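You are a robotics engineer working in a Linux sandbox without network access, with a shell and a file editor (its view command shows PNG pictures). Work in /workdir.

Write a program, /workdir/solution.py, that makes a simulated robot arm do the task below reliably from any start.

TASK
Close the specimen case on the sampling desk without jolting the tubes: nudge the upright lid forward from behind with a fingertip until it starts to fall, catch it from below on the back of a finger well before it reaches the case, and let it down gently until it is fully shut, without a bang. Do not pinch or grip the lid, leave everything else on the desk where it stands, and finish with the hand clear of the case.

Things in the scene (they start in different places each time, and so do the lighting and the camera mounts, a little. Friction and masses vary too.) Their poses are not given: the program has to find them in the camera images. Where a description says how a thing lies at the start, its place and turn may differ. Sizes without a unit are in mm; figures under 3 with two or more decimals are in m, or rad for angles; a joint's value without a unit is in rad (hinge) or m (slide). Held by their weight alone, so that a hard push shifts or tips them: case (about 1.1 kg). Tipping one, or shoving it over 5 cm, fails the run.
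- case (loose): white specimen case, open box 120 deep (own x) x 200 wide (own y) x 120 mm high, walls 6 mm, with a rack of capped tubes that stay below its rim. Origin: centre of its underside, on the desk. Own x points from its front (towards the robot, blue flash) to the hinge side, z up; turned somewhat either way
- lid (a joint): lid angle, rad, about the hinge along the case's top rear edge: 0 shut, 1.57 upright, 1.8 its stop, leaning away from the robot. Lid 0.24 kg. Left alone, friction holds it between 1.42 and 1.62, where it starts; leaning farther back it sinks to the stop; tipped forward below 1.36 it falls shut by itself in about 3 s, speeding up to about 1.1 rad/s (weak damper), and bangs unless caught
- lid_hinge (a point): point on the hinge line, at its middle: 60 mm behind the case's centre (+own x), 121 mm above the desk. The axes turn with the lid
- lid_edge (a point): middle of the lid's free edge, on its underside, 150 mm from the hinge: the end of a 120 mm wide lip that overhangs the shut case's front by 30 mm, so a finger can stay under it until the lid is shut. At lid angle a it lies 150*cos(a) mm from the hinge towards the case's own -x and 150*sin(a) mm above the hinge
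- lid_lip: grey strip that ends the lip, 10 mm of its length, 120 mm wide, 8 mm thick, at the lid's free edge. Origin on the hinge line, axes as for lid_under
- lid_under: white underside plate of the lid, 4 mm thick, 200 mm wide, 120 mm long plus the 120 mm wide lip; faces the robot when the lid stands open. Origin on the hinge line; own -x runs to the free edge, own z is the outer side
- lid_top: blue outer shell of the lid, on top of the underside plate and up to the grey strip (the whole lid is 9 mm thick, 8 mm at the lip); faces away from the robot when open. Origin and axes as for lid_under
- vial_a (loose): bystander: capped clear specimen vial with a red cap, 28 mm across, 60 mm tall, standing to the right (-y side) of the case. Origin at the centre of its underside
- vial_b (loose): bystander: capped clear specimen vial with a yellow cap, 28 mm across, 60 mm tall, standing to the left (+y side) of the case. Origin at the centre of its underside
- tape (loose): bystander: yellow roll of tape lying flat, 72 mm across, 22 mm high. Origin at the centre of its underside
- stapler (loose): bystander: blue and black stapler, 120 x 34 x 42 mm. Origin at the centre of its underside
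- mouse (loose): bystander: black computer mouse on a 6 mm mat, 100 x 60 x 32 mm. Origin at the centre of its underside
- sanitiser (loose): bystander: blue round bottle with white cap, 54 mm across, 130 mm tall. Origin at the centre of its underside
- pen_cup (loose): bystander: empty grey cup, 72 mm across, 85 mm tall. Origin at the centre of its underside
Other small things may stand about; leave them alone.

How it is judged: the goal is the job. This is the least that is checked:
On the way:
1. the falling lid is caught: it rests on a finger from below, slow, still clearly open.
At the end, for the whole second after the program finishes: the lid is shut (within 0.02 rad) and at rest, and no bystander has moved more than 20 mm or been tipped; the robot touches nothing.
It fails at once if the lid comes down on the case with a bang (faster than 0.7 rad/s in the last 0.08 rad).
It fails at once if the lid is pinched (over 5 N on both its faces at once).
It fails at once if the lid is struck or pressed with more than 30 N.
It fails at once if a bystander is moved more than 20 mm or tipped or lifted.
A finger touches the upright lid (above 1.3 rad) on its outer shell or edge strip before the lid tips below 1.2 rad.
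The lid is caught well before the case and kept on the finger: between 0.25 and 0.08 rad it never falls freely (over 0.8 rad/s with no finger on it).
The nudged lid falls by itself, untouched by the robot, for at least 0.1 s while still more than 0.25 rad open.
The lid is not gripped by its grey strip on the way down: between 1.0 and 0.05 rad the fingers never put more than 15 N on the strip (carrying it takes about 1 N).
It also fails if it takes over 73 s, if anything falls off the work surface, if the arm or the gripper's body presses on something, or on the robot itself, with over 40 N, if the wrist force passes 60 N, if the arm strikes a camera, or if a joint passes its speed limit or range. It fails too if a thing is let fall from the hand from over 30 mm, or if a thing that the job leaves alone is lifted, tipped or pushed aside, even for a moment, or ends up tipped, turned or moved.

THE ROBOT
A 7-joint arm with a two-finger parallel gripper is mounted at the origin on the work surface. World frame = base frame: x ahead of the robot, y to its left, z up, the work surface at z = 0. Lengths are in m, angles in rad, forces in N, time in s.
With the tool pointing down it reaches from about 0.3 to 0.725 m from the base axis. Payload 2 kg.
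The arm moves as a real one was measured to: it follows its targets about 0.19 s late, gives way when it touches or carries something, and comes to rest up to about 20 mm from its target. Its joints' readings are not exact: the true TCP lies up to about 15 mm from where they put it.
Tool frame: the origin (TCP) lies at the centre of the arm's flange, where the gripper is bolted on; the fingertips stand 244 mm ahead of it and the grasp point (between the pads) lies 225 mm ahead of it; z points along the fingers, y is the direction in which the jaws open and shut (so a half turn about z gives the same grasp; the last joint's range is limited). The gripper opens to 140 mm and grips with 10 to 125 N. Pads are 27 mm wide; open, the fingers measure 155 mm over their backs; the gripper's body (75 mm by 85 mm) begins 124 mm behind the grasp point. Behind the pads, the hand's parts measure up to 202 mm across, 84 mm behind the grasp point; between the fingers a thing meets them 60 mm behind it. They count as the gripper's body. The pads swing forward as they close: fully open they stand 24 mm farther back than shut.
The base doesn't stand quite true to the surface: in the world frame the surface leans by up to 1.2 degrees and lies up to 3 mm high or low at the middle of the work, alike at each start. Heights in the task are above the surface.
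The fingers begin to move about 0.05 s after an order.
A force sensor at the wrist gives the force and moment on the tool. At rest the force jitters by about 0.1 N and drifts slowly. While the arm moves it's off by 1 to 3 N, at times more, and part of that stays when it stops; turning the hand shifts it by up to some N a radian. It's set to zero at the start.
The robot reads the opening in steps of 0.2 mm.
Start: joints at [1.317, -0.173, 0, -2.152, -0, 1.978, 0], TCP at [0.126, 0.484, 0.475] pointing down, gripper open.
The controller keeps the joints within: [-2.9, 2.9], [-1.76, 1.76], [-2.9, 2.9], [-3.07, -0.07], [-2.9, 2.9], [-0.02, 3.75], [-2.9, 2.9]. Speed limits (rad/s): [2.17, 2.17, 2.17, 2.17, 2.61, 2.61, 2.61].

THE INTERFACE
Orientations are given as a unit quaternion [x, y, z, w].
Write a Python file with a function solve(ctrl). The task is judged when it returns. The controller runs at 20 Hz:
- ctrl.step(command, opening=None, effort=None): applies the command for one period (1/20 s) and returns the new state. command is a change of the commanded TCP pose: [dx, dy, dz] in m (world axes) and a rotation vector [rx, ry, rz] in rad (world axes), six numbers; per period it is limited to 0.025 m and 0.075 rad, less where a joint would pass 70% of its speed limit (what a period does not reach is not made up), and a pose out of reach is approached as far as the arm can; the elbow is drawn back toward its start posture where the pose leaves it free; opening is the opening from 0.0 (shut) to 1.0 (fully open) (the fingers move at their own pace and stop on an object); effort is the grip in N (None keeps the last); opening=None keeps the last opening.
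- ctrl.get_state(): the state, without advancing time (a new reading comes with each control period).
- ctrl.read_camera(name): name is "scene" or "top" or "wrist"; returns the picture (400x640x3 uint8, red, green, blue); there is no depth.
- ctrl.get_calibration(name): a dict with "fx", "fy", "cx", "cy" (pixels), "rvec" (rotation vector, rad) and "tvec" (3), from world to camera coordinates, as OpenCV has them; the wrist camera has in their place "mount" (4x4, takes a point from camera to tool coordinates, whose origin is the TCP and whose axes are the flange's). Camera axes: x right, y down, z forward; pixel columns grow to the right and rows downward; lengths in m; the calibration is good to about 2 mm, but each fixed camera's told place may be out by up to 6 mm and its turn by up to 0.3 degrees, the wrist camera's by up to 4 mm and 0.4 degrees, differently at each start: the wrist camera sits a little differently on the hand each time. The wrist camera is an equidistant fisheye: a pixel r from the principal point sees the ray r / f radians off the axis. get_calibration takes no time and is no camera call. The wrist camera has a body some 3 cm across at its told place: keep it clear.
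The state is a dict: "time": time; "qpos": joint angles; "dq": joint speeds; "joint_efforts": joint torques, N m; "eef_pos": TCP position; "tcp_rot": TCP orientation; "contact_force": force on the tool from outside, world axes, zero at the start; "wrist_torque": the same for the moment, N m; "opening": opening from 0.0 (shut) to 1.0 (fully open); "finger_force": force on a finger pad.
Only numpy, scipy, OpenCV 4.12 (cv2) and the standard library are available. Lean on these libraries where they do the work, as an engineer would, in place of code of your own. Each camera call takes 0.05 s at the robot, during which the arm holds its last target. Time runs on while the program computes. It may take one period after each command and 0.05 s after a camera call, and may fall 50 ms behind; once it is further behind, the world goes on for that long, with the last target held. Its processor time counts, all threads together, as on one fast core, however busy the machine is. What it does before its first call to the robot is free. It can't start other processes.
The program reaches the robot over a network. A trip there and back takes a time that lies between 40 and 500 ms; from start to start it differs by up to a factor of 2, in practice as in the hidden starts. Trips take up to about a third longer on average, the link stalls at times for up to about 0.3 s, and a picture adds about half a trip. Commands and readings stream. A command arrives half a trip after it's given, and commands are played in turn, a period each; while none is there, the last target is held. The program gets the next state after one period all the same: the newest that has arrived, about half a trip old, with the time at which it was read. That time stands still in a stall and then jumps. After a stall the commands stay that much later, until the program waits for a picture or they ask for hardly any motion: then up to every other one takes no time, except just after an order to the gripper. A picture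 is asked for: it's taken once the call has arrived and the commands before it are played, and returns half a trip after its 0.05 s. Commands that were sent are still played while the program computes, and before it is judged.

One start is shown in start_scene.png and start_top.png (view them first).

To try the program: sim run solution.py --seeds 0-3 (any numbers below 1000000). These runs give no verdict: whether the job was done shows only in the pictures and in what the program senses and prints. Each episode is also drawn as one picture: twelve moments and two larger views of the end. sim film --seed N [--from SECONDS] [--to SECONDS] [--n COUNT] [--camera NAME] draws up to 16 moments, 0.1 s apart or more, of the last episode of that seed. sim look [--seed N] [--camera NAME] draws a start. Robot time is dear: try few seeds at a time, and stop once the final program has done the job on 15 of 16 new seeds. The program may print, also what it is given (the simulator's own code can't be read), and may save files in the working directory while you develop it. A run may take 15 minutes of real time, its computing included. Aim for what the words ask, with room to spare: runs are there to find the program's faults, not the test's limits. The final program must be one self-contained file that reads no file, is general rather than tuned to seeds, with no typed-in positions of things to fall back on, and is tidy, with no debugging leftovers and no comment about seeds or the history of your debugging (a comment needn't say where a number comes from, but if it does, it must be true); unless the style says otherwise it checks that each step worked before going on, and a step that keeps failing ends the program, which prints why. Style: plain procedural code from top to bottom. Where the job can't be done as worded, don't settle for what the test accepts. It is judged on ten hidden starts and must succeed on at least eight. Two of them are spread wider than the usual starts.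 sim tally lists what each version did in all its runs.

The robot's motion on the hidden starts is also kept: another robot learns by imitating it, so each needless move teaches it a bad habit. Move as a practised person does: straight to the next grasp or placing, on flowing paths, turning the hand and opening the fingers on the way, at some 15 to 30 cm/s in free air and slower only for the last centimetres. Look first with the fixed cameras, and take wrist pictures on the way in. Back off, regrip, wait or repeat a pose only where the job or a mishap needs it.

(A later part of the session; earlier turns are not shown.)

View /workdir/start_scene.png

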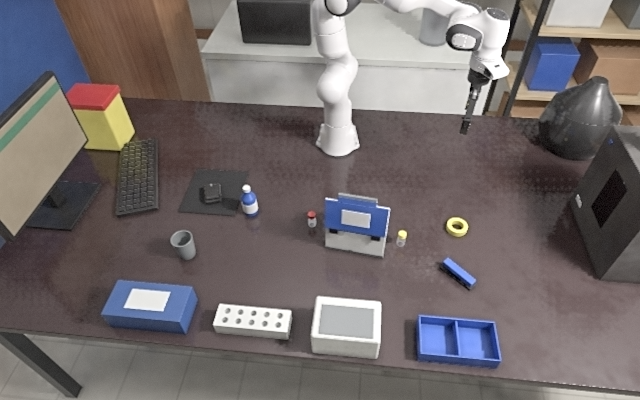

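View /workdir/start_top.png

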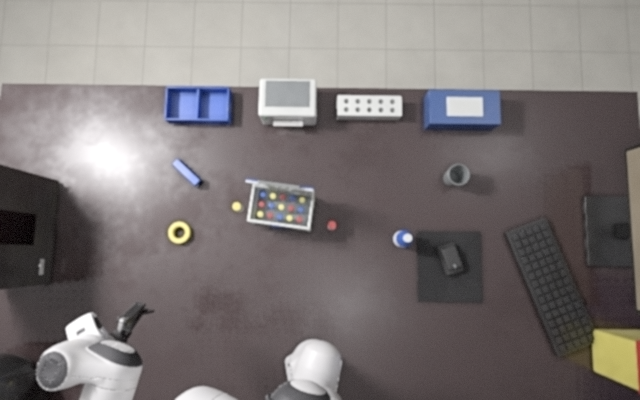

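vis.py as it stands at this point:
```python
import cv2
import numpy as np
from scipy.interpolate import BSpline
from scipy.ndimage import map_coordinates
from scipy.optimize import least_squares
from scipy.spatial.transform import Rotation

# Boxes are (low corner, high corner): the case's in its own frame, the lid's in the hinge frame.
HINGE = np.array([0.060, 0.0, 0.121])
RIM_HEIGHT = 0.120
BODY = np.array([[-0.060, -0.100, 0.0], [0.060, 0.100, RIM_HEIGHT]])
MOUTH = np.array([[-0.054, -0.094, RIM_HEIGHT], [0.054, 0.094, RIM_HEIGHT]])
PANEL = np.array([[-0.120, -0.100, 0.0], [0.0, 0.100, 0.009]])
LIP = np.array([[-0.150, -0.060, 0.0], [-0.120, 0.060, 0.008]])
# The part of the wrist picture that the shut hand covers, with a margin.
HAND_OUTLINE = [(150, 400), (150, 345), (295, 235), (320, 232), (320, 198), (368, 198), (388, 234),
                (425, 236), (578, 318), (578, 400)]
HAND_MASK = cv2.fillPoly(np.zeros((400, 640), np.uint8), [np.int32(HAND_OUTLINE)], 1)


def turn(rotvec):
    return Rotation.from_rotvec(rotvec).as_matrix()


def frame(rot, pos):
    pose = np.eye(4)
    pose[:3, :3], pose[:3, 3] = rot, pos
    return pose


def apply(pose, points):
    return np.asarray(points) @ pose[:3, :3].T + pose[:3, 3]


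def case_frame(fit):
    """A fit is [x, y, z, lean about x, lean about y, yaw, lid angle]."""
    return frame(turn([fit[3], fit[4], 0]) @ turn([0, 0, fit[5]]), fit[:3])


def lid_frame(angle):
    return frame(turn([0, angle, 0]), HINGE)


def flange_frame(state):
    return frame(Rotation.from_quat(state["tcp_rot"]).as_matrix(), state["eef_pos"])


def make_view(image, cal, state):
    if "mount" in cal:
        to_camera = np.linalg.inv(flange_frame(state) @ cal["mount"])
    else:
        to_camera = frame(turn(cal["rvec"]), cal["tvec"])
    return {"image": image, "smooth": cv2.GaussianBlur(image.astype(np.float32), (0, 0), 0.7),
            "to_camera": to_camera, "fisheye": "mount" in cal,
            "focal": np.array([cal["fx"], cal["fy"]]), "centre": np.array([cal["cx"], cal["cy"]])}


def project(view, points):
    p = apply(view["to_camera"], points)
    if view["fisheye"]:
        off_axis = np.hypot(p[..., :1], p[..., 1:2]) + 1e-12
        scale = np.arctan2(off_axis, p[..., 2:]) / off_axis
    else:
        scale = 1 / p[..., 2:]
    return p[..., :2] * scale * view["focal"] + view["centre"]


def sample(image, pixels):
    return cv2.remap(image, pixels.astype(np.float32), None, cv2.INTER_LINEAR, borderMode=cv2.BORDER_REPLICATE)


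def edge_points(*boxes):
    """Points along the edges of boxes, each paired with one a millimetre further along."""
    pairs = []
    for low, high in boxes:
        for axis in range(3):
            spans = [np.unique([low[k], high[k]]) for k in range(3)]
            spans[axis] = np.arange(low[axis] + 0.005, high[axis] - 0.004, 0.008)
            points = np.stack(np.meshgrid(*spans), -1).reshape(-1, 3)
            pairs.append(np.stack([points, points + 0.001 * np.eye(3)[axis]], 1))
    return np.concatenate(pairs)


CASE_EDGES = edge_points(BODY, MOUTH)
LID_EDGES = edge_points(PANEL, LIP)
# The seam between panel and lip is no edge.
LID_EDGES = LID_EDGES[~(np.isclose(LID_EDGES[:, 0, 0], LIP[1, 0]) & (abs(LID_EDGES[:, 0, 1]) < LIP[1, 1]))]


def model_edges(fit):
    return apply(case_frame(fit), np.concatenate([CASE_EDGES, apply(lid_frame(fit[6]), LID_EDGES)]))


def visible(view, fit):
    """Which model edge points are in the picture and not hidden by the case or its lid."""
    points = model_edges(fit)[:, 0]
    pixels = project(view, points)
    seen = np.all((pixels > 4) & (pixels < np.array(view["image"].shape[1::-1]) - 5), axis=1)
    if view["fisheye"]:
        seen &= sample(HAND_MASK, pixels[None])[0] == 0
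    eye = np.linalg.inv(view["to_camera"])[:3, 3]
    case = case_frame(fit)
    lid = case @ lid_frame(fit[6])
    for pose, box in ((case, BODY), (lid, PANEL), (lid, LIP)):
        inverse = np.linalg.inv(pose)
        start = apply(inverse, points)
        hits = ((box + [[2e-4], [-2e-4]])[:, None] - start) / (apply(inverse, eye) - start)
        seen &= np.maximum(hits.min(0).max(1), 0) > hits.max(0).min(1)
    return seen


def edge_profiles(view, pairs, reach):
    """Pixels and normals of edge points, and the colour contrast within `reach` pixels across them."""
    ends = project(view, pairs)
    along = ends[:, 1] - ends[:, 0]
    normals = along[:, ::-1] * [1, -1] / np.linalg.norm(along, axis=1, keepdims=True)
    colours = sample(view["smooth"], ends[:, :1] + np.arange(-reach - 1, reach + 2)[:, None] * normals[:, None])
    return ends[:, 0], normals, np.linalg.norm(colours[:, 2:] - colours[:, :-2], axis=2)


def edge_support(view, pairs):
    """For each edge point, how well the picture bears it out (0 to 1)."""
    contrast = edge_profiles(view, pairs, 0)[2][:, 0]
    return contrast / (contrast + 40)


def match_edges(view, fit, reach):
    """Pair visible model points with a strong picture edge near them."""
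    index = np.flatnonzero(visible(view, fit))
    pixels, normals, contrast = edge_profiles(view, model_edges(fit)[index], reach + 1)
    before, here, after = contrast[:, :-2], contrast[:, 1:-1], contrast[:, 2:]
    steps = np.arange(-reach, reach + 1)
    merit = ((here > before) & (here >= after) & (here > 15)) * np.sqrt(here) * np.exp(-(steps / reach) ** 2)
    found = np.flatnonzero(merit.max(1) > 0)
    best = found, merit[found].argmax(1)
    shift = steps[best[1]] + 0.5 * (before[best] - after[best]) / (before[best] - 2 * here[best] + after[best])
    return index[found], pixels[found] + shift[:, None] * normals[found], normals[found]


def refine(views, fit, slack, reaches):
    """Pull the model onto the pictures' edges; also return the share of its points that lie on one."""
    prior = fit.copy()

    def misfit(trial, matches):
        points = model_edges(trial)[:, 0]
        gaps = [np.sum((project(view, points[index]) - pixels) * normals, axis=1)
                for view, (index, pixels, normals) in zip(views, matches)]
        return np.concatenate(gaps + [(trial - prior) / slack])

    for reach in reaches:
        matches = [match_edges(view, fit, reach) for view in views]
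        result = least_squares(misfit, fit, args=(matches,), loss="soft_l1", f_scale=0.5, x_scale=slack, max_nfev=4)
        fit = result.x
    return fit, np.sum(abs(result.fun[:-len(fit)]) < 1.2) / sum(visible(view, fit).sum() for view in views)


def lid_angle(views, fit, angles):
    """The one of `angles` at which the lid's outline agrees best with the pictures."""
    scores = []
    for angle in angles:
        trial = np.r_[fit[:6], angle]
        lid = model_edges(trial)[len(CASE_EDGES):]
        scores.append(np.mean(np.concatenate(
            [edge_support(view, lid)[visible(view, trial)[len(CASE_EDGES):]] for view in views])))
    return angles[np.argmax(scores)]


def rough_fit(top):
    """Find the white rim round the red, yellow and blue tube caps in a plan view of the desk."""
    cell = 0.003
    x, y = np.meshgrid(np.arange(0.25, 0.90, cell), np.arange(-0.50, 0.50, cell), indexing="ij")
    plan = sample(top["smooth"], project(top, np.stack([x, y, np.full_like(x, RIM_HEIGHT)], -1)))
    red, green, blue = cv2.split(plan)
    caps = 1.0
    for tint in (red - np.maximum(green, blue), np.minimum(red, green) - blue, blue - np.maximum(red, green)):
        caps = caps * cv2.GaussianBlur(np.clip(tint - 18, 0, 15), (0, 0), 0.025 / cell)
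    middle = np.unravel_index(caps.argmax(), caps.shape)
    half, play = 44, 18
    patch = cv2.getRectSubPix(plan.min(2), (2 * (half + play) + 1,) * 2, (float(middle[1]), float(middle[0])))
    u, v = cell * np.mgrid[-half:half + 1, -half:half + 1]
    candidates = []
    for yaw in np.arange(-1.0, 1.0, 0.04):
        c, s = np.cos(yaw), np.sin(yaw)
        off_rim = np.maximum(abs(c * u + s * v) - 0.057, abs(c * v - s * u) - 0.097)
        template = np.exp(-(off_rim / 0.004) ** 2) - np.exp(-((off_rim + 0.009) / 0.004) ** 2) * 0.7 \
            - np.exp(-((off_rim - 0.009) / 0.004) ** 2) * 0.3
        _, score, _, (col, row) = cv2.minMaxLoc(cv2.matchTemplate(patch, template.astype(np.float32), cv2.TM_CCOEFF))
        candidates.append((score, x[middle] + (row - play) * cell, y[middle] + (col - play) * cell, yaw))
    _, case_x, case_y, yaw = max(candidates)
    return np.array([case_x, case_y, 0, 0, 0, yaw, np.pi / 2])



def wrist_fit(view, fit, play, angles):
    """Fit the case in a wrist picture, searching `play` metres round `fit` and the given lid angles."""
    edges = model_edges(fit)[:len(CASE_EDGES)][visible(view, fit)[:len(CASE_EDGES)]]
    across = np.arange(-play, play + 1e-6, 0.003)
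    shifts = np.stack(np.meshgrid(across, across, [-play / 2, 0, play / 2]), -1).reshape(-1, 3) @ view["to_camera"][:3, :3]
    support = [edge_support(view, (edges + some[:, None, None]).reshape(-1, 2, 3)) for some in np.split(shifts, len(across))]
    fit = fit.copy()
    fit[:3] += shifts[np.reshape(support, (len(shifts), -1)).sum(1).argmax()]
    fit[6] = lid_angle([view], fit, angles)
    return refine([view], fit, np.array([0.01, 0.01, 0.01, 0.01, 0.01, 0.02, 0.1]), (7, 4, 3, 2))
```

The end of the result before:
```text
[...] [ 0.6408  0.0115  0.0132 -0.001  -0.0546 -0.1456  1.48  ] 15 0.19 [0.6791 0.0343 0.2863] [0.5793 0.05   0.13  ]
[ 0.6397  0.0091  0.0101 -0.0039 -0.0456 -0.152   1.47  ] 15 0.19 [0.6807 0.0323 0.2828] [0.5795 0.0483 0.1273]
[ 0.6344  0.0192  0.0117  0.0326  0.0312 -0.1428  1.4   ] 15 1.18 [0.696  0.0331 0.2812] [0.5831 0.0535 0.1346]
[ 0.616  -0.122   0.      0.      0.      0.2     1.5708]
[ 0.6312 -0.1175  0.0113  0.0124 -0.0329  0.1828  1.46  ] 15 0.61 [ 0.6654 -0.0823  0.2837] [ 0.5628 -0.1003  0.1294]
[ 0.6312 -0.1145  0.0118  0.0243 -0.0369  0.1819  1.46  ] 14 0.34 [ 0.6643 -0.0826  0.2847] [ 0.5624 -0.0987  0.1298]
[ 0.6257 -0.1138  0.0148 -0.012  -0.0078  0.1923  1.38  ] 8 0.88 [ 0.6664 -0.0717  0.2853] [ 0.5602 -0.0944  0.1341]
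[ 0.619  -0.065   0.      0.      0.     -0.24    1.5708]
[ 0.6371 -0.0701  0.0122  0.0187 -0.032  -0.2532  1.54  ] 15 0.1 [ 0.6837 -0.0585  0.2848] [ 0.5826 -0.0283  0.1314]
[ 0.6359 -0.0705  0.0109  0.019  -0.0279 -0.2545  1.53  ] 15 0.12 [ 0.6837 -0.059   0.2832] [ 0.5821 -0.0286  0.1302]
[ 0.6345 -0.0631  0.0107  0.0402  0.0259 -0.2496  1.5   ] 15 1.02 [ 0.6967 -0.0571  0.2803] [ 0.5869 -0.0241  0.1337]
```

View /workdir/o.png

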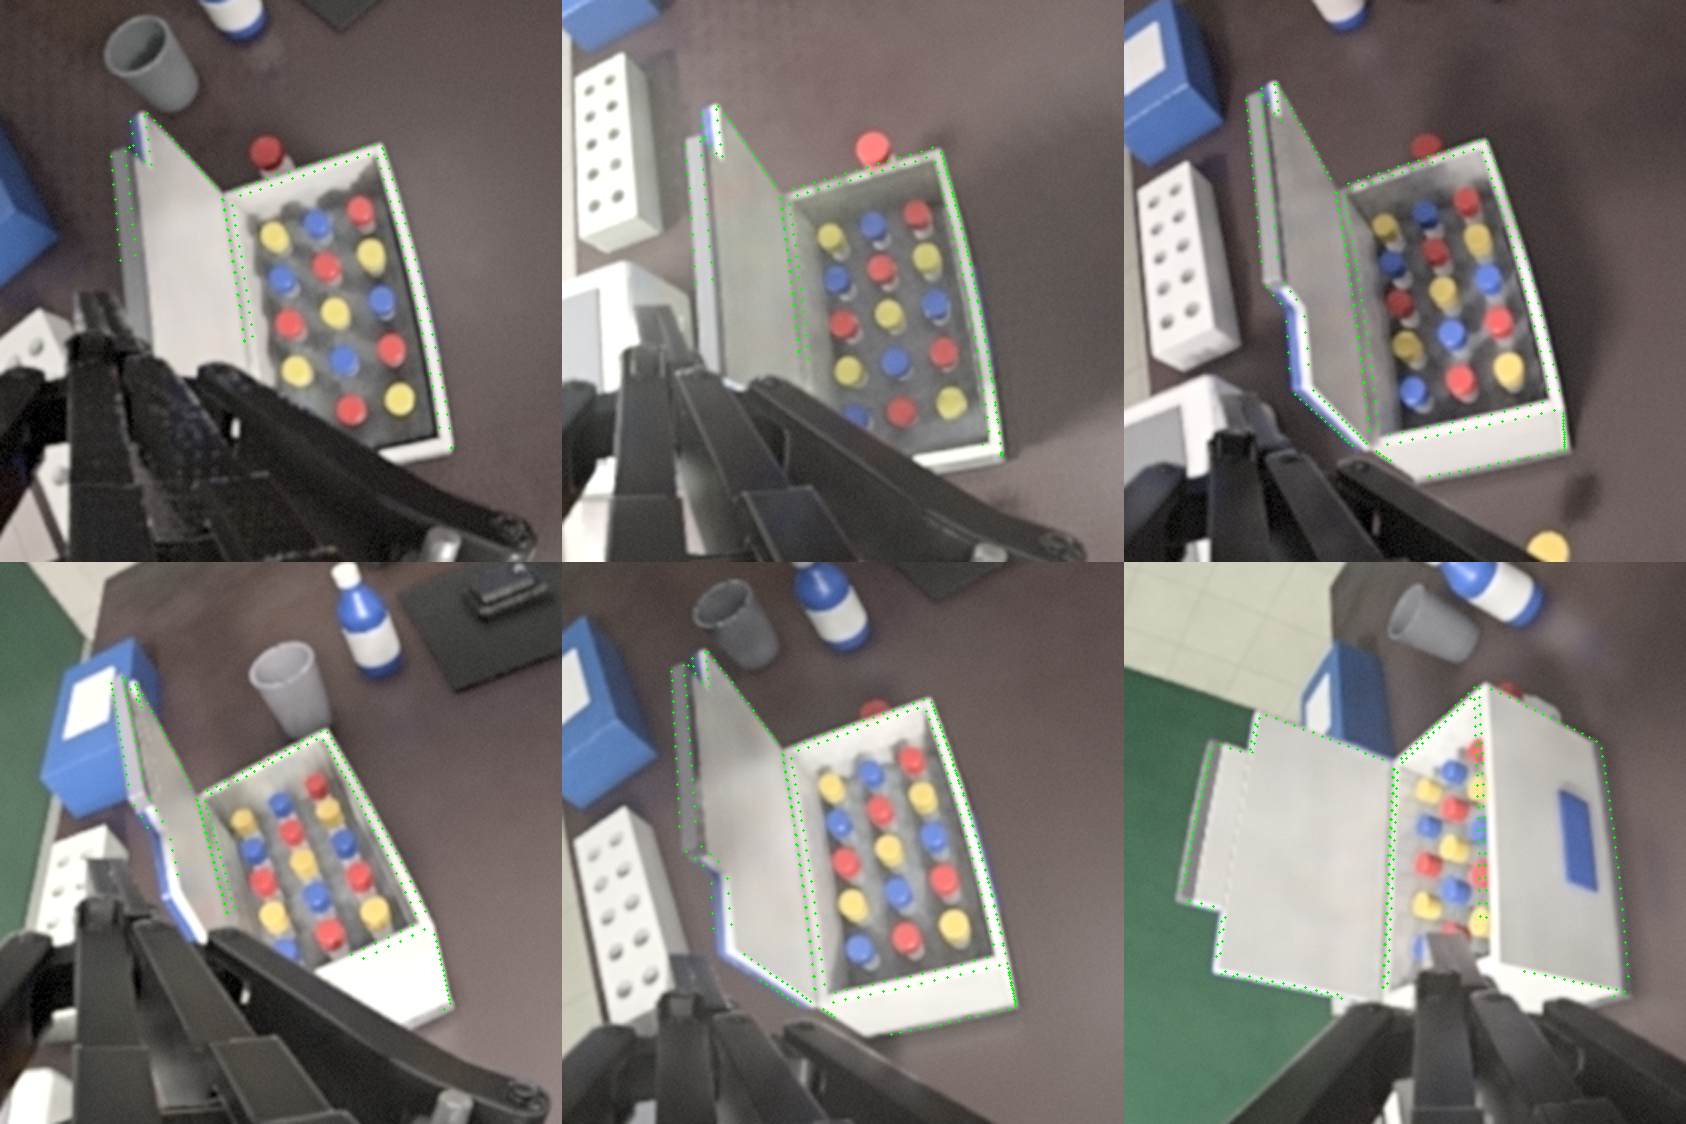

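```bash
cd /workdir; cat > solution.py <<'E'
"""Close the specimen case: nudge the lid, catch it on the back of a finger, let it down.

The fingers stay shut and come in slantwise from the left, one above the other. The lower
fingertip draws the lid forward; the hand then slips over the lid's edge and gets ahead of
it, so that the lip lands on the back of the upper finger.
"""
import cv2
import numpy as np
from scipy.interpolate import PchipInterpolator
from scipy.optimize import least_squares
from scipy.spatial import KDTree
from scipy.spatial.transform import Rotation

# Boxes are (low corner, high corner): the case's in its own frame, the lid's in the hinge frame.
HINGE = np.array([0.060, 0.0, 0.121])
RIM_HEIGHT = 0.120
BODY = np.array([[-0.060, -0.100, 0.0], [0.060, 0.100, RIM_HEIGHT]])
MOUTH = np.array([[-0.054, -0.094, RIM_HEIGHT], [0.054, 0.094, RIM_HEIGHT]])
PANEL = np.array([[-0.120, -0.100, 0.0], [0.0, 0.100, 0.009]])
LIP = np.array([[-0.150, -0.060, 0.0], [-0.120, 0.060, 0.008]])

# The rack's tube caps in the case frame, and their colours (0 red, 1 yellow, 2 blue).
CAPS = np.array([[0.032 * row, 0.032 * col, 0.103] for row in range(-1, 2) for col in range(-2, 3)])
CAP_COLOURS = np.array([(col - row + 1) % 3 for row in range(-1, 2) for col in range(-2, 3)])

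# The part of the wrist picture that the shut hand covers, with a margin.
HAND_OUTLINE = [(150, 400), (150, 345), (295, 235), (320, 232), (320, 198), (368, 198), (388, 234),
                (425, 236), (578, 318), (578, 400)]
HAND_MASK = cv2.fillPoly(np.zeros((400, 640), np.uint8), [np.int32(HAND_OUTLINE)], 1)

PERIOD = 0.05
SHOULDER = np.array([0.0, 0.0, 0.333])
TIP = np.array([0.0135, 0.0, 0.244])  # leading corner of the shut fingertips, in the tool frame
FINGER_THICKNESS = 0.0075
TIP_Y = 0.030         # where along the lip the fingertips work
NUDGE_ANGLE = 1.24    # lid angle aimed at; the arm stops a little short of it
CATCH_ANGLE = 0.56    # where, about the hinge, the fingertips wait for the lid
CARRY_RADIUS = 0.136  # fingertips from the hinge: under the lip, clear of the front wall


# ---------------------------------------------------------------- geometry

def turn(rotvec):
    return Rotation.from_rotvec(rotvec).as_matrix()


def turn_between(start, end):
    return Rotation.from_matrix(end @ start.T).as_rotvec()


def frame(rot, pos):
    pose = np.eye(4)
    pose[:3, :3], pose[:3, 3] = rot, pos
    return pose


def apply(pose, points):
    return np.asarray(points) @ pose[:3, :3].T + pose[:3, 3]


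def case_frame(fit):
    """A fit is [x, y, z, lean about x, lean about y, yaw, lid angle]."""
    return frame(turn([fit[3], fit[4], 0]) @ turn([0, 0, fit[5]]), fit[:3])


def lid_frame(angle):
    return frame(turn([0, angle, 0]), HINGE)


def flange_frame(state):
    return frame(Rotation.from_quat(state["tcp_rot"]).as_matrix(), state["eef_pos"])


def edge_points(*boxes):
    """Points along the edges of boxes, each paired with one a millimetre further along."""
    pairs = []
    for low, high in boxes:
        for axis in range(3):
            spans = [np.unique([low[k], high[k]]) for k in range(3)]
            spans[axis] = np.arange(low[axis] + 0.005, high[axis] - 0.004, 0.008)
            points = np.stack(np.meshgrid(*spans), -1).reshape(-1, 3)
            pairs.append(np.stack([points, points + 0.001 * np.eye(3)[axis]], 1))
    return np.concatenate(pairs)


def off_seam(pairs):
    """Leave out the line where the lip joins the panel."""
    x, y, _ = pairs[:, 0].T
    return pairs[~(np.isclose(x, LIP[1, 0]) & (abs(y) < LIP[1, 1]))]


CASE_EDGES = edge_points(BODY, MOUTH)
LID_EDGES = off_seam(edge_points(PANEL, LIP))


def model_edges(fit):
    return apply(case_frame(fit), np.concatenate([CASE_EDGES, apply(lid_frame(fit[6]), LID_EDGES)]))


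# ---------------------------------------------------------------- seeing

def look(ctrl, name):
    image = ctrl.read_camera(name)
    cal = ctrl.get_calibration(name)
    if name == "wrist":
        to_camera = np.linalg.inv(flange_frame(ctrl.get_state()) @ cal["mount"])
    else:
        to_camera = frame(turn(cal["rvec"]), cal["tvec"])
    return {"image": cv2.GaussianBlur(image.astype(np.float32), (0, 0), 0.7),
            "to_camera": to_camera, "on_wrist": name == "wrist",
            "focal": np.array([cal["fx"], cal["fy"]]), "centre": np.array([cal["cx"], cal["cy"]])}


def project(view, points):
    p = apply(view["to_camera"], points)
    if view["on_wrist"]:
        off_axis = np.hypot(p[..., :1], p[..., 1:2]) + 1e-12
        scale = np.arctan2(off_axis, p[..., 2:]) / off_axis
    else:
        scale = 1 / p[..., 2:]
    return p[..., :2] * scale * view["focal"] + view["centre"]


def sample(image, pixels):
    return cv2.remap(image, pixels.astype(np.float32), None, cv2.INTER_LINEAR, borderMode=cv2.BORDER_REPLICATE)


def tints(image):
    """How red, how yellow and how blue each pixel is."""
    red, green, blue = cv2.split(image)
    return np.array([red - np.maximum(green, blue), np.minimum(red, green) - blue, blue - np.maximum(red, green)])


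def visible(view, fit):
    """Which model edge points are in the picture and not hidden by the hand, the case or its lid."""
    points = model_edges(fit)[:, 0]
    pixels = project(view, points)
    seen = np.all((pixels > 4) & (pixels < np.array(view["image"].shape[1::-1]) - 5), axis=1)
    if view["on_wrist"]:
        seen &= sample(HAND_MASK, pixels[None])[0] == 0
    eye = np.linalg.inv(view["to_camera"])[:3, 3]
    case = case_frame(fit)
    lid = case @ lid_frame(fit[6])
    for pose, box in ((case, BODY), (lid, PANEL), (lid, LIP)):
        inverse = np.linalg.inv(pose)
        start = apply(inverse, points)
        hits = ((box + [[2e-4], [-2e-4]])[:, None] - start) / (apply(inverse, eye) - start)
        seen &= np.maximum(hits.min(0).max(1), 0) > hits.max(0).min(1)
    return seen


def edge_profiles(view, pairs, reach):
    """Pixels and normals of edge points, and the colour contrast within `reach` pixels across them."""
    ends = project(view, pairs)
    along = ends[:, 1] - ends[:, 0]
    normals = along[:, ::-1] * [1, -1] / np.linalg.norm(along, axis=1, keepdims=True)
    colours = sample(view["image"], ends[:, :1] + np.arange(-reach - 1, reach + 2)[:, None] * normals[:, None])
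    return ends[:, 0], normals, np.linalg.norm(colours[:, 2:] - colours[:, :-2], axis=2)


def match_edges(view, fit, reach):
    """Pair visible model points with a strong picture edge near them."""
    index = np.flatnonzero(visible(view, fit))
    pixels, normals, contrast = edge_profiles(view, model_edges(fit)[index], reach + 1)
    before, here, after = contrast[:, :-2], contrast[:, 1:-1], contrast[:, 2:]
    steps = np.arange(-reach, reach + 1)
    merit = ((here > before) & (here >= after) & (here > 15)) * np.sqrt(here) * np.exp(-(steps / reach) ** 2)
    found = np.flatnonzero(merit.max(1) > 0)
    best = found, merit[found].argmax(1)
    shift = steps[best[1]] + 0.5 * (before[best] - after[best]) / (before[best] - 2 * here[best] + after[best])
    return index[found], pixels[found] + shift[:, None] * normals[found], normals[found]


def lid_angle(view, fit, angles):
    """The one of `angles` at which the lid's outline agrees best with the picture."""
    scores = []
    for angle in angles:
        trial = np.r_[fit[:6], angle]
        seen = visible(view, trial)
        seen[:len(CASE_EDGES)] = False
        contrast = edge_profiles(view, model_edges(trial)[seen], 0)[2]
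        scores.append(np.mean(contrast / (contrast + 40)))
    return angles[np.argmax(scores)]


def find_case(top):
    """Find the white rim round the coloured tube caps in a plan view of the desk; None if absent."""
    cell = 0.003
    x, y = np.meshgrid(np.arange(0.25, 0.90, cell), np.arange(-0.50, 0.50, cell), indexing="ij")
    plan = sample(top["image"], project(top, np.stack([x, y, np.full_like(x, RIM_HEIGHT)], -1)))
    caps = np.prod([cv2.GaussianBlur(np.clip(tint - 18, 0, 15), (0, 0), 0.025 / cell) for tint in tints(plan)], 0)
    if caps.max() < 0.05:
        return None
    middle = np.unravel_index(caps.argmax(), caps.shape)
    half, play = 44, 18
    patch = cv2.getRectSubPix(plan.min(2), (2 * (half + play) + 1,) * 2, (float(middle[1]), float(middle[0])))
    u, v = cell * np.mgrid[-half:half + 1, -half:half + 1]
    candidates = []
    for yaw in np.arange(-1.0, 1.0, 0.04):
        c, s = np.cos(yaw), np.sin(yaw)
        off_rim = np.maximum(abs(c * u + s * v) - 0.057, abs(c * v - s * u) - 0.097)
        template = sum(weight * np.exp(-((off_rim - place) / 0.004) ** 2)
                       for place, weight in ((-0.009, -0.7), (0.0, 1.0), (0.009, -0.3)))
        _, score, _, (col, row) = cv2.minMaxLoc(cv2.matchTemplate(patch, np.float32(template), cv2.TM_CCOEFF))
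        candidates.append((score, x[middle] + (row - play) * cell, y[middle] + (col - play) * cell, yaw))
    _, case_x, case_y, yaw = max(candidates)
    return np.array([case_x, case_y, 0, 0, 0, yaw, np.pi / 2])


def match_caps(wrist, rough):
    """The caps that the wrist picture shows, and their pixels."""
    apart = 1000  # colour serves as a third coordinate, so that only like colours pair up
    tint = tints(wrist["image"])
    blobs = []
    for colour, mask in enumerate((tint > 32) & (tint == tint.max(0))):
        _, _, stats, centres = cv2.connectedComponentsWithStats(np.uint8(mask))
        blobs += [(u, v, apart * colour) for (u, v), area in zip(centres, stats[:, cv2.CC_STAT_AREA])
                  if 40 < area < 500 and not HAND_MASK[int(v), int(u)]]
    blobs = np.reshape(blobs, (-1, 3))
    expected = np.c_[project(wrist, apply(case_frame(rough), CAPS)), apart * CAP_COLOURS]
    shifts = (blobs[:, None] - expected).reshape(-1, 3)
    shifts = shifts[np.linalg.norm(shifts, axis=1) < 60]
    if len(shifts) == 0:
        return [], []
    gaps, nearest = KDTree(blobs).query(expected + shifts[:, None])
    best = np.minimum(gaps, 8).sum(1).argmin()
    found = gaps[best] < 8
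    return CAPS[found], blobs[nearest[best, found], :2]


def measure_case(wrist, rough):
    """Fit the case, as the arm's own readings place it, to its caps and edges; None if it won't fit."""
    caps, cap_pixels = match_caps(wrist, rough)
    if len(caps) < 9:
        return None

    def cap_gaps(trial):
        return (project(wrist, apply(case_frame(trial), caps)) - cap_pixels).ravel()

    def cap_misfit(trial):
        return np.r_[cap_gaps(trial) / 0.3, trial[3:5] / 0.02]

    def full_misfit(trial, index, pixels, normals):
        gaps = np.sum((project(wrist, model_edges(trial)[index, 0]) - pixels) * normals, axis=1)
        return np.r_[cap_misfit(trial), gaps]

    pose = least_squares(cap_misfit, rough[:6], loss="soft_l1", x_scale=0.01, max_nfev=30).x
    fit = np.r_[pose, lid_angle(wrist, pose, np.arange(1.30, 1.82, 0.015))]
    for reach in (4, 2):
        fit = least_squares(full_misfit, fit, args=match_edges(wrist, fit, reach),
                            loss="soft_l1", x_scale=0.01, max_nfev=5).x
    return fit if np.median(abs(cap_gaps(fit))) < 1.0 else None


# ---------------------------------------------------------------- moving

def hand_turns(case):
    """The hand's orientation in the case frame for the nudge and for the carry.

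    It comes from as near the front as it can without the arm folding up against itself.
    """
    pitch = np.radians(24)
    for slant in np.radians(np.arange(36, 86, 2)):
        along = np.array([np.cos(pitch) * np.cos(slant), -np.cos(pitch) * np.sin(slant), -np.sin(pitch)])
        wrist = apply(case, [-0.090, TIP_Y, 0.095] - 0.39 * along)
        if np.linalg.norm(wrist - SHOULDER) > 0.40:
            break
    steep, shallow = (turn([0, slope, 0])[:, 2] for slope in (0.90, 0.50))
    nudging = Rotation.align_vectors([steep, along], [[0, 1, 0], [0, 0, 1]], weights=[np.inf, 1])[0]
    carrying = Rotation.align_vectors([along, shallow], [[0, 0, 1], [0, 1, 0]], weights=[np.inf, 1])[0]
    return nudging.as_matrix(), carrying.as_matrix()


def about_hinge(radius, angle):
    return apply(lid_frame(angle), [-radius, TIP_Y, 0])


def behind_lid(angle, hand):
    """Where the fingertips are when the lower one reaches just past the lid's edge and lies against it."""
    back = hand[:, 1]
    edge = apply(lid_frame(angle), [LIP[0, 0], TIP_Y, LIP[1, 2]])
    return edge + FINGER_THICKNESS * back + 0.018 * np.cross([0, 1, 0], back)


def glide(ctrl, target, case, legs):
    """Sweep the fingertips smoothly through `legs` and return the flange's new target.

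    A leg is (seconds, point, orientation, exact), in the case frame. On exact legs any
    straying from the path is trimmed away; on the others the trim fades.
    """
    to_case = np.linalg.inv(case)
    start = to_case @ target
    times = np.cumsum([0] + [leg[0] for leg in legs])
    knots = [np.r_[apply(start, TIP), 0, 0, 0]] + [np.r_[leg[1], turn_between(start[:3, :3], leg[2])] for leg in legs]
    # Doubled end knots make the path start and finish at rest.
    path = PchipInterpolator(np.r_[-1, times, times[-1] + 1], [knots[0], *knots, knots[-1]])
    trim = np.zeros(3)
    for now in np.linspace(0, times[-1], round(times[-1] / PERIOD) + 1)[1:]:
        knot = path(now)
        hand = turn(knot[3:]) @ start[:3, :3]
        wanted = case @ frame(hand, knot[:3] + trim - hand @ TIP)
        command = np.r_[wanted[:3, 3] - target[:3, 3], turn_between(target[:3, :3], wanted[:3, :3])]
        command /= max(1, np.linalg.norm(command[:3]) / 0.024, np.linalg.norm(command[3:]) / 0.07)
        state = ctrl.step(command, opening=0.0, effort=20)
        target = frame(turn(command[3:]) @ target[:3, :3], target[:3, 3] + command[:3])
        if np.linalg.norm(state["contact_force"]) > 20:
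            raise RuntimeError("the hand ran into something")
        if legs[np.searchsorted(times, now) - 1][3]:
            gaps = path(np.linspace(max(now - 1, 0), now, 200))[:, :3] - apply(to_case @ flange_frame(state), TIP)
            trim = np.clip(trim + 0.06 * gaps[np.linalg.norm(gaps, axis=1).argmin()], -0.015, 0.015)
        else:
            trim *= 0.9
    return target


def wait(ctrl, seconds):
    for _ in range(round(seconds / PERIOD)):
        ctrl.step(np.zeros(6))


# ---------------------------------------------------------------- the job

def sight(ctrl, camera, finder, *args):
    for _ in range(3):
        fit = finder(look(ctrl, camera), *args)
        if fit is not None:
            return fit
    raise RuntimeError(f"the {camera} camera cannot make out the open case")


def close_case(ctrl):
    rough = sight(ctrl, "top", find_case)
    case = case_frame(rough)
    nudging, carrying = hand_turns(case)
    target = flange_frame(ctrl.get_state())

    beside_lid = np.array([0.100, 0.130, 0.315])
    seconds = np.linalg.norm(apply(case, beside_lid) - apply(target, TIP)) / 0.26
    target = glide(ctrl, target, case, [(max(seconds, 2.0), beside_lid, nudging, False)])
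    wait(ctrl, 0.2)
    fit = sight(ctrl, "wrist", measure_case, rough)
    case = case_frame(fit)

    first, last = fit[6] + 0.10, NUDGE_ANGLE
    target = glide(ctrl, target, case, [
        (0.8, behind_lid(first, nudging) + [0, 0.005, 0.006], nudging, False),
        ((first - last) / 0.3, behind_lid(last, nudging), nudging, True),
        (0.25, about_hinge(0.180, last + 0.12), nudging, False),
        (0.40, about_hinge(0.178, 0.85), turn([0, 0.14, 0]) @ carrying, False),
        (0.35, about_hinge(0.122, CATCH_ANGLE), carrying, False)])
    wait(ctrl, 1.0)
    look(ctrl, "wrist"); look(ctrl, "scene")

    shut = about_hinge(CARRY_RADIUS, 0)
    away = shut - 0.09 * carrying[:, 2] - [0.025, 0, 0.040]
    target = glide(ctrl, target, case, [
        (1.1, about_hinge(CARRY_RADIUS - 0.003, CATCH_ANGLE / 2), carrying, True),
        (0.9, shut, carrying, True),
        (1.5, shut - [0, 0, 0.034], carrying, True),
        (0.9, away, carrying, False)])
    wait(ctrl, 0.2)
    look(ctrl, "wrist"); look(ctrl, "scene")


def solve(ctrl):
    try:
        close_case(ctrl)
    except RuntimeError as reason:
        print("Stopped:", reason)
E
cat > wrap.txt <<'E'


import pickle
_solve,_mc,_fc=solve,measure_case,find_case
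LOG={'L':[],'P':[],'fit':[],'rough':[]}
def measure_case(*a):
    f=_mc(*a);LOG['fit'].append(f);return f
def find_case(*a):
    f=_fc(*a);LOG['rough'].append(f);return f
class Spy:
    def __init__(s,c):s.c=c;s.get_state=c.get_state;s.get_calibration=c.get_calibration
    def step(s,cmd,**k):
        st=s.c.step(cmd,**k);LOG['L'].append((np.array(cmd),st));return st
    def read_camera(s,n):
        im=s.c.read_camera(n);LOG['P'].append((n,im,s.c.get_calibration(n),s.c.get_state(),len(LOG['L'])));return im
def solve(ctrl):
    try:_solve(Spy(ctrl))
    finally:
        n='d/t_%d.pkl'%int(abs(LOG['P'][0][2]['tvec'][0])*1e7);pickle.dump(LOG,open(n,'wb'));print('LOG',n)
E
cat > go.sh <<'E'
cat ${2:-solution.py} wrap.txt > dev.py; sim run dev.py --seeds $1 | tee run.txt | grep -v -e LOG -e printed:
awk '/^seed .*: /{s=$2+0} /LOG/{print "mv "$2" d/e_"s".pkl"}' run.txt | sh
E
cat > an.py <<'E'
from solution import *
import pickle,sys
np.set_printoptions(precision=3,suppress=True,linewidth=200)
class C:
    def __init__(s,p):s.read_camera=lambda n:p[1];s.get_calibration=lambda n:p[2];s.get_state=lambda:p[3]
def view(p):return look(C(p),p[0])
def load(s):return pickle.load(open('d/e_%s.pkl'%s,'rb'))
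FP=np.array([[x,y,z] for x in np.linspace(-.0135,.0135,10) for y in(-.0075,.0075) for z in np.linspace(.18,.244,65)])
def touch(T):
    p=apply(T,FP)-HINGE;r=np.hypot(p[:,0],p[:,2]);a=np.arctan2(p[:,2],-p[:,0]);k=(r<.15)&(abs(p[:,1])<.06)
    return ((a-.008/r)[k].min(),a[k].max(),r.min()) if k.any() else (np.nan,np.nan,r.min())
if __name__=='__main__':
  vb='-v' in sys.argv
  for s in [a for a in sys.argv[1:] if a!='-v']:
    D=load(s);fit=D['fit'][0];I=np.linalg.inv(case_frame(fit));ro=D['rough'][0];H=hand_turns(case_frame(ro))[1]
    i0=[p for p in D['P'] if p[0]=='wrist'][0][4];S=[l[1] for l in D['L'][i0:]];t=np.array([x['time'] for x in S]);A=np.array([touch(I@flange_frame(x)) for x in S])
    P=np.array([apply(I@flange_frame(x),TIP) for x in S])
    c=np.flatnonzero(A[:,1]<1.0)[0];k=np.nanargmin(A[:c,0]);low=(A[:,1]<.25)&(A[:,1]>0)
    wall=min((-.06-q[q[:,2]<.121,0].max()) for q in (apply(I@flange_frame(x),FP) for x in S) if (q[:,2]<.121).any())
    z=np.flatnonzero(A[:,1]<0)[0]
    print(s,'xy',ro[:2],'ry %.2f phi %d a0 %.2f lean'%(ro[5]-np.arctan2(ro[1],ro[0]),np.degrees(np.arctan2(-H[1,2],H[0,2])),fit[6]),fit[3:5],'| nudge %.3f rmin %.3f over %.3f race %.2fs enter %.2f rest %.2f r %.3f| low r %.3f-%.3f wall %.3f v %.2f end %.2f stalls %d'%(A[k,0],A[:c,2].min(),A[k:c,2].max(),t[c]-t[k],A[c,1],A[c+14,1],A[c+14,2],A[low,2].min(),A[low,2].max(),wall,(A[z-4,1]-A[z,1])/(t[z]-t[z-4]),np.nanmin(A[:,1]),(np.diff(t)==0).sum()))
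    if vb:
        for i in range(0,len(S),2):print(round(t[i],2),P[i],A[i],S[i]['contact_force'].round(1))
E
bash go.sh 3-4; python3 an.py 3 -v; python3 an.py 4
```

```text
seed 3: ran (14.41 s, 0.12 s of it while the program computed)
  peaks (forces smoothed over 0.04 s; joint_speed as a share of its limit): {'wrist_N': 2.34, 'joint_speed': 0.44}
seed 4: ran (14.87 s, 0.11 s of it while the program computed)
  peaks (forces smoothed over 0.04 s; joint_speed as a share of its limit): {'wrist_N': 3.8, 'joint_speed': 0.64}
seed 3 drawn, picture: /workdir/pics/film_9_3.png
seed 4 drawn, picture: /workdir/pics/film_9_4.png
2 run
3 xy [ 0.616 -0.122] ry 0.40 phi 72 a0 1.45 lean [ 0.018 -0.024] | nudge 1.259 rmin 0.128 over 0.170 race 0.80s enter 0.76 rest 0.60 r 0.126| low r 0.134-0.140 wall 0.011 v 0.20 end -0.16 stalls 0
3.65 [0.079 0.133 0.29 ] [  nan   nan 0.165] [-0.2 -0.4 -0.6]
3.75 [0.079 0.133 0.29 ] [  nan   nan 0.165] [-0.4  0.1 -0.8]
3.85 [0.079 0.133 0.29 ] [  nan   nan 0.165] [-0.5 -0.2 -0.8]
3.95 [0.08  0.132 0.29 ] [  nan   nan 0.165] [-0.4  0.5 -0.7]
4.05 [0.081 0.128 0.291] [  nan   nan 0.166] [-0.9  0.8 -0.1]
4.15 [0.083 0.118 0.29 ] [  nan   nan 0.165] [-0.1  0.9 -0.5]
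4.25 [0.085 0.102 0.286] [  nan   nan 0.162] [ 0.1  0.4 -0.2]
4.35 [0.086 0.082 0.281] [  nan   nan 0.157] [-0.1 -0.7 -0.7]
4.45 [0.085 0.063 0.275] [  nan   nan 0.151] [-0.3 -0.6  0.1]
4.55 [0.084 0.046 0.27 ] [1.61  1.692 0.145] [ 0.3 -0.5 -0.5]
4.65 [0.082 0.036 0.265] [1.573 1.683 0.141] [ 0.  -0.8 -0.7]
4.75 [0.08  0.032 0.262] [1.545 1.749 0.137] [ 0.2 -0.7 -0.7]
4.85 [0.079 0.032 0.26 ] [1.524 1.743 0.135] [-0.1  0.4 -0.7]
4.95 [0.077 0.032 0.258] [1.503 1.733 0.133] [-0.4 -0.1 -0.6]
5.05 [0.074 0.032 0.256] [1.476 1.716 0.131] [ 0.5 -0.3 -0.9]
5.15 [0.071 0.032 0.255] [1.449 1.693 0.129] [ 0.6 -0.1 -0.1]
5.25 [0.067 0.032 0.255] [1.426 1.667 0.129] [ 0.5 -0.  -0.1]
5.35 [0.063 0.032 0.254] [1.395 1.634 0.129] [ 0.8  0.1 -0.1]
5.45 [0.058 0.032 0.253] [1.36  1.597 0.128] [ 0.8 -0.2  0.2]
5.55 [0.052 0.032 0.253] [1.324 1.558 0.128] [ 0.8 -0.3 -0.7]
5.65 [0.047 0.032 0.252] [1.288 1.518 0.128] [ 0.7 -0.  -0.5]
5.75 [0.042 0.033 0.252] [1.26  1.482 0.128] [ 0.2 -0.1 -1.5]
5.85 [0.039 0.033 0.259] [1.274 1.464 0.137] [-0.2 -0.4 -2.5]
5.95 [0.036 0.033 0.275] [  nan   nan 0.152] [ 1.2 -0.   0. ]
6.05 [0.028 0.033 0.287] [  nan   nan 0.165] [ 1.  -0.   1.7]
6.15 [0.009 0.032 0.286] [ nan  nan 0.17] [ 0.6 -0.7  1. ]
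6.25 [-0.015  0.032  0.275] [ nan  nan 0.17] [-0.3  0.1  0.7]
6.35 [-0.034  0.033  0.262] [  nan   nan 0.168] [-1.   0.9 -0.4]
6.45 [-0.048  0.032  0.246] [  nan   nan 0.164] [-0.5 -0.8  0.4]
6.55 [-0.052  0.033  0.228] [  nan   nan 0.155] [-1.1 -0.1  0.1]
6.65 [-0.052  0.032  0.207] [0.544 0.722 0.142] [-0.3  0.4 -1.3]
6.75 [-0.053  0.031  0.19 ] [0.432 0.649 0.131] [ 1.3  0.3 -1.3]
6.85 [-0.053  0.03   0.181] [0.366 0.597 0.127] [-0.4 -0.3 -2.1]
6.95 [-0.054  0.031  0.179] [0.352 0.586 0.126] [-0.6 -0.2 -0.7]
7.05 [-0.053  0.031  0.18 ] [0.36  0.594 0.126] [-0.1 -0.3 -0.1]
7.15 [-0.052  0.031  0.18 ] [0.367 0.6   0.126] [ 0.1 -0.5 -0.5]
7.25 [-0.052  0.031  0.18 ] [0.37  0.602 0.126] [ 0.2 -0.5 -0.4]
7.35 [-0.052  0.031  0.18 ] [0.37  0.602 0.126] [-0.1 -0.5 -0.6]
7.45 [-0.052  0.031  0.18 ] [0.369 0.602 0.126] [-0.9 -0.3 -1.1]
8.04 [-0.052  0.031  0.18 ] [0.369 0.602 0.126] [-0.7 -0.3 -0.7]
8.14 [-0.052  0.031  0.18 ] [0.369 0.602 0.126] [-0.7 -0.4 -0.7]
8.24 [-0.052  0.031  0.18 ] [0.369 0.602 0.126] [-0.7 -0.5 -0.9]
8.34 [-0.052  0.031  0.18 ] [0.369 0.602 0.126] [-0.7 -0.5 -0.8]
8.44 [-0.052  0.031  0.18 ] [0.369 0.602 0.126] [-0.6 -0.2 -0.8]
8.54 [-0.052  0.031  0.18 ] [0.369 0.602 0.126] [-0.8 -0.5 -0.8]
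8.64 [-0.052  0.031  0.18 ] [0.366 0.599 0.126] [-0.4 -0.2 -0.7]
8.74 [-0.053  0.031  0.178] [0.35  0.584 0.126] [ 0.   0.2 -0.8]
8.84 [-0.056  0.031  0.176] [0.323 0.56  0.127] [-0.  0. -1.]
8.94 [-0.059  0.031  0.172] [0.292 0.531 0.128] [ 0.5 -0.1 -0.9]
9.04 [-0.061  0.031  0.169] [0.26  0.499 0.129] [ 0.2  0.2 -1.1]
9.14 [-0.064  0.031  0.165] [0.229 0.467 0.13 ] [ 0.2 -0.4 -0.9]
9.24 [-0.066  0.031  0.162] [0.2   0.439 0.131] [-0.2 -0.2 -0.9]
9.34 [-0.068  0.031  0.158] [0.173 0.413 0.131] [-0.4 -0.1 -1.1]
9.44 [-0.07   0.031  0.155] [0.147 0.388 0.132] [-0.4  0.  -0.8]
9.54 [-0.071  0.031  0.151] [0.12  0.362 0.132] [-0.3  0.  -0.4]
9.64 [-0.073  0.031  0.147] [0.091 0.336 0.133] [-0.9  0.6 -0.6]
9.74 [-0.074  0.031  0.143] [0.059 0.305 0.133] [-1.  -0.  -0.2]
9.84 [-0.076  0.031  0.139] [0.026 0.273 0.134] [-1.4  0.2 -0.5]
9.94 [-0.077  0.03   0.134] [-0.006  0.242  0.134] [-1.4  0.   0.1]
10.04 [-0.078  0.03   0.13 ] [-0.037  0.212  0.135] [-1.5  0.8 -0.6]
10.14 [-0.079  0.03   0.126] [-0.066  0.183  0.135] [-1.9  0.3 -0.5]
10.24 [-0.08   0.03   0.122] [-0.092  0.156  0.136] [-1.6 -0.3 -0.8]
10.34 [-0.081  0.03   0.118] [-0.116  0.132  0.136] [-2.5  0.1 -0.8]
10.44 [-0.081  0.03   0.115] [-0.138  0.107  0.137] [-2.9  0.3 -1. ]
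10.54 [-0.082  0.03   0.111] [-0.16   0.083  0.138] [-2.   0.6 -0.2]
10.64 [-0.083  0.03   0.108] [-0.18   0.058  0.138] [-2.   0.1 -1.1]
10.74 [-0.083  0.03   0.105] [-0.2    0.035  0.139] [-1.5  0.1 -1.2]
10.84 [-0.083  0.03   0.102] [-0.219  0.015  0.14 ] [-2.2  0.3 -1.1]
10.94 [-0.083  0.03   0.099] [-0.17  -0.005  0.14 ] [-2.1 -0.  -0.8]
11.04 [-0.083  0.03   0.097] [-0.257 -0.017  0.139] [-2.1 -0.1 -0.9]
11.14 [-0.082  0.03   0.094] [-0.275 -0.028  0.139] [-1.7 -0.1 -1.4]
11.24 [-0.081  0.03   0.092] [-0.291 -0.044  0.138] [-2.2  0.1 -1.1]
11.34 [-0.08   0.031  0.09 ] [-0.307 -0.048  0.138] [-1.9 -0.  -1.3]
11.44 [-0.079  0.031  0.088] [-0.32  -0.058  0.137] [-2.  -0.1 -1.2]
11.54 [-0.077  0.031  0.087] [-0.328 -0.06   0.136] [-2.  -0.5 -0.9]
11.64 [-0.077  0.031  0.087] [-0.334 -0.056  0.135] [-1.9 -0.2 -0.9]
11.74 [-0.076  0.031  0.086] [-0.337 -0.058  0.135] [-1.6 -0.1 -0.9]
11.84 [-0.076  0.031  0.086] [-0.337 -0.058  0.135] [-1.7 -0.7 -1.1]
11.94 [-0.075  0.034  0.086] [-0.341 -0.065  0.134] [ 0.6 -1.1 -0.6]
12.04 [-0.076  0.043  0.084] [-0.349 -0.094  0.135] [ 0.7 -0.9 -1.1]
12.14 [-0.081  0.056  0.085] [-0.273 -0.146  0.14 ] [ 1.  -0.6 -0.6]
12.24 [-0.089  0.072  0.089] [  nan   nan 0.147] [ 0.3 -0.4 -0.3]
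12.34 [-0.097  0.087  0.094] [  nan   nan 0.154] [-0.3 -0.2 -0.2]
12.44 [-0.105  0.1    0.099] [  nan   nan 0.162] [-0.2  0.3 -0.6]
12.54 [-0.111  0.108  0.104] [  nan   nan 0.167] [-0.4  0.6 -0.2]
4 xy [ 0.619 -0.065] ry -0.14 phi 35 a0 1.55 lean [ 0.008 -0.033] | nudge 1.256 rmin 0.129 over 0.174 race 0.85s enter 0.70 rest 0.56 r 0.126| low r 0.132-0.136 wall 0.013 v 0.22 end -0.19 stalls 0
```

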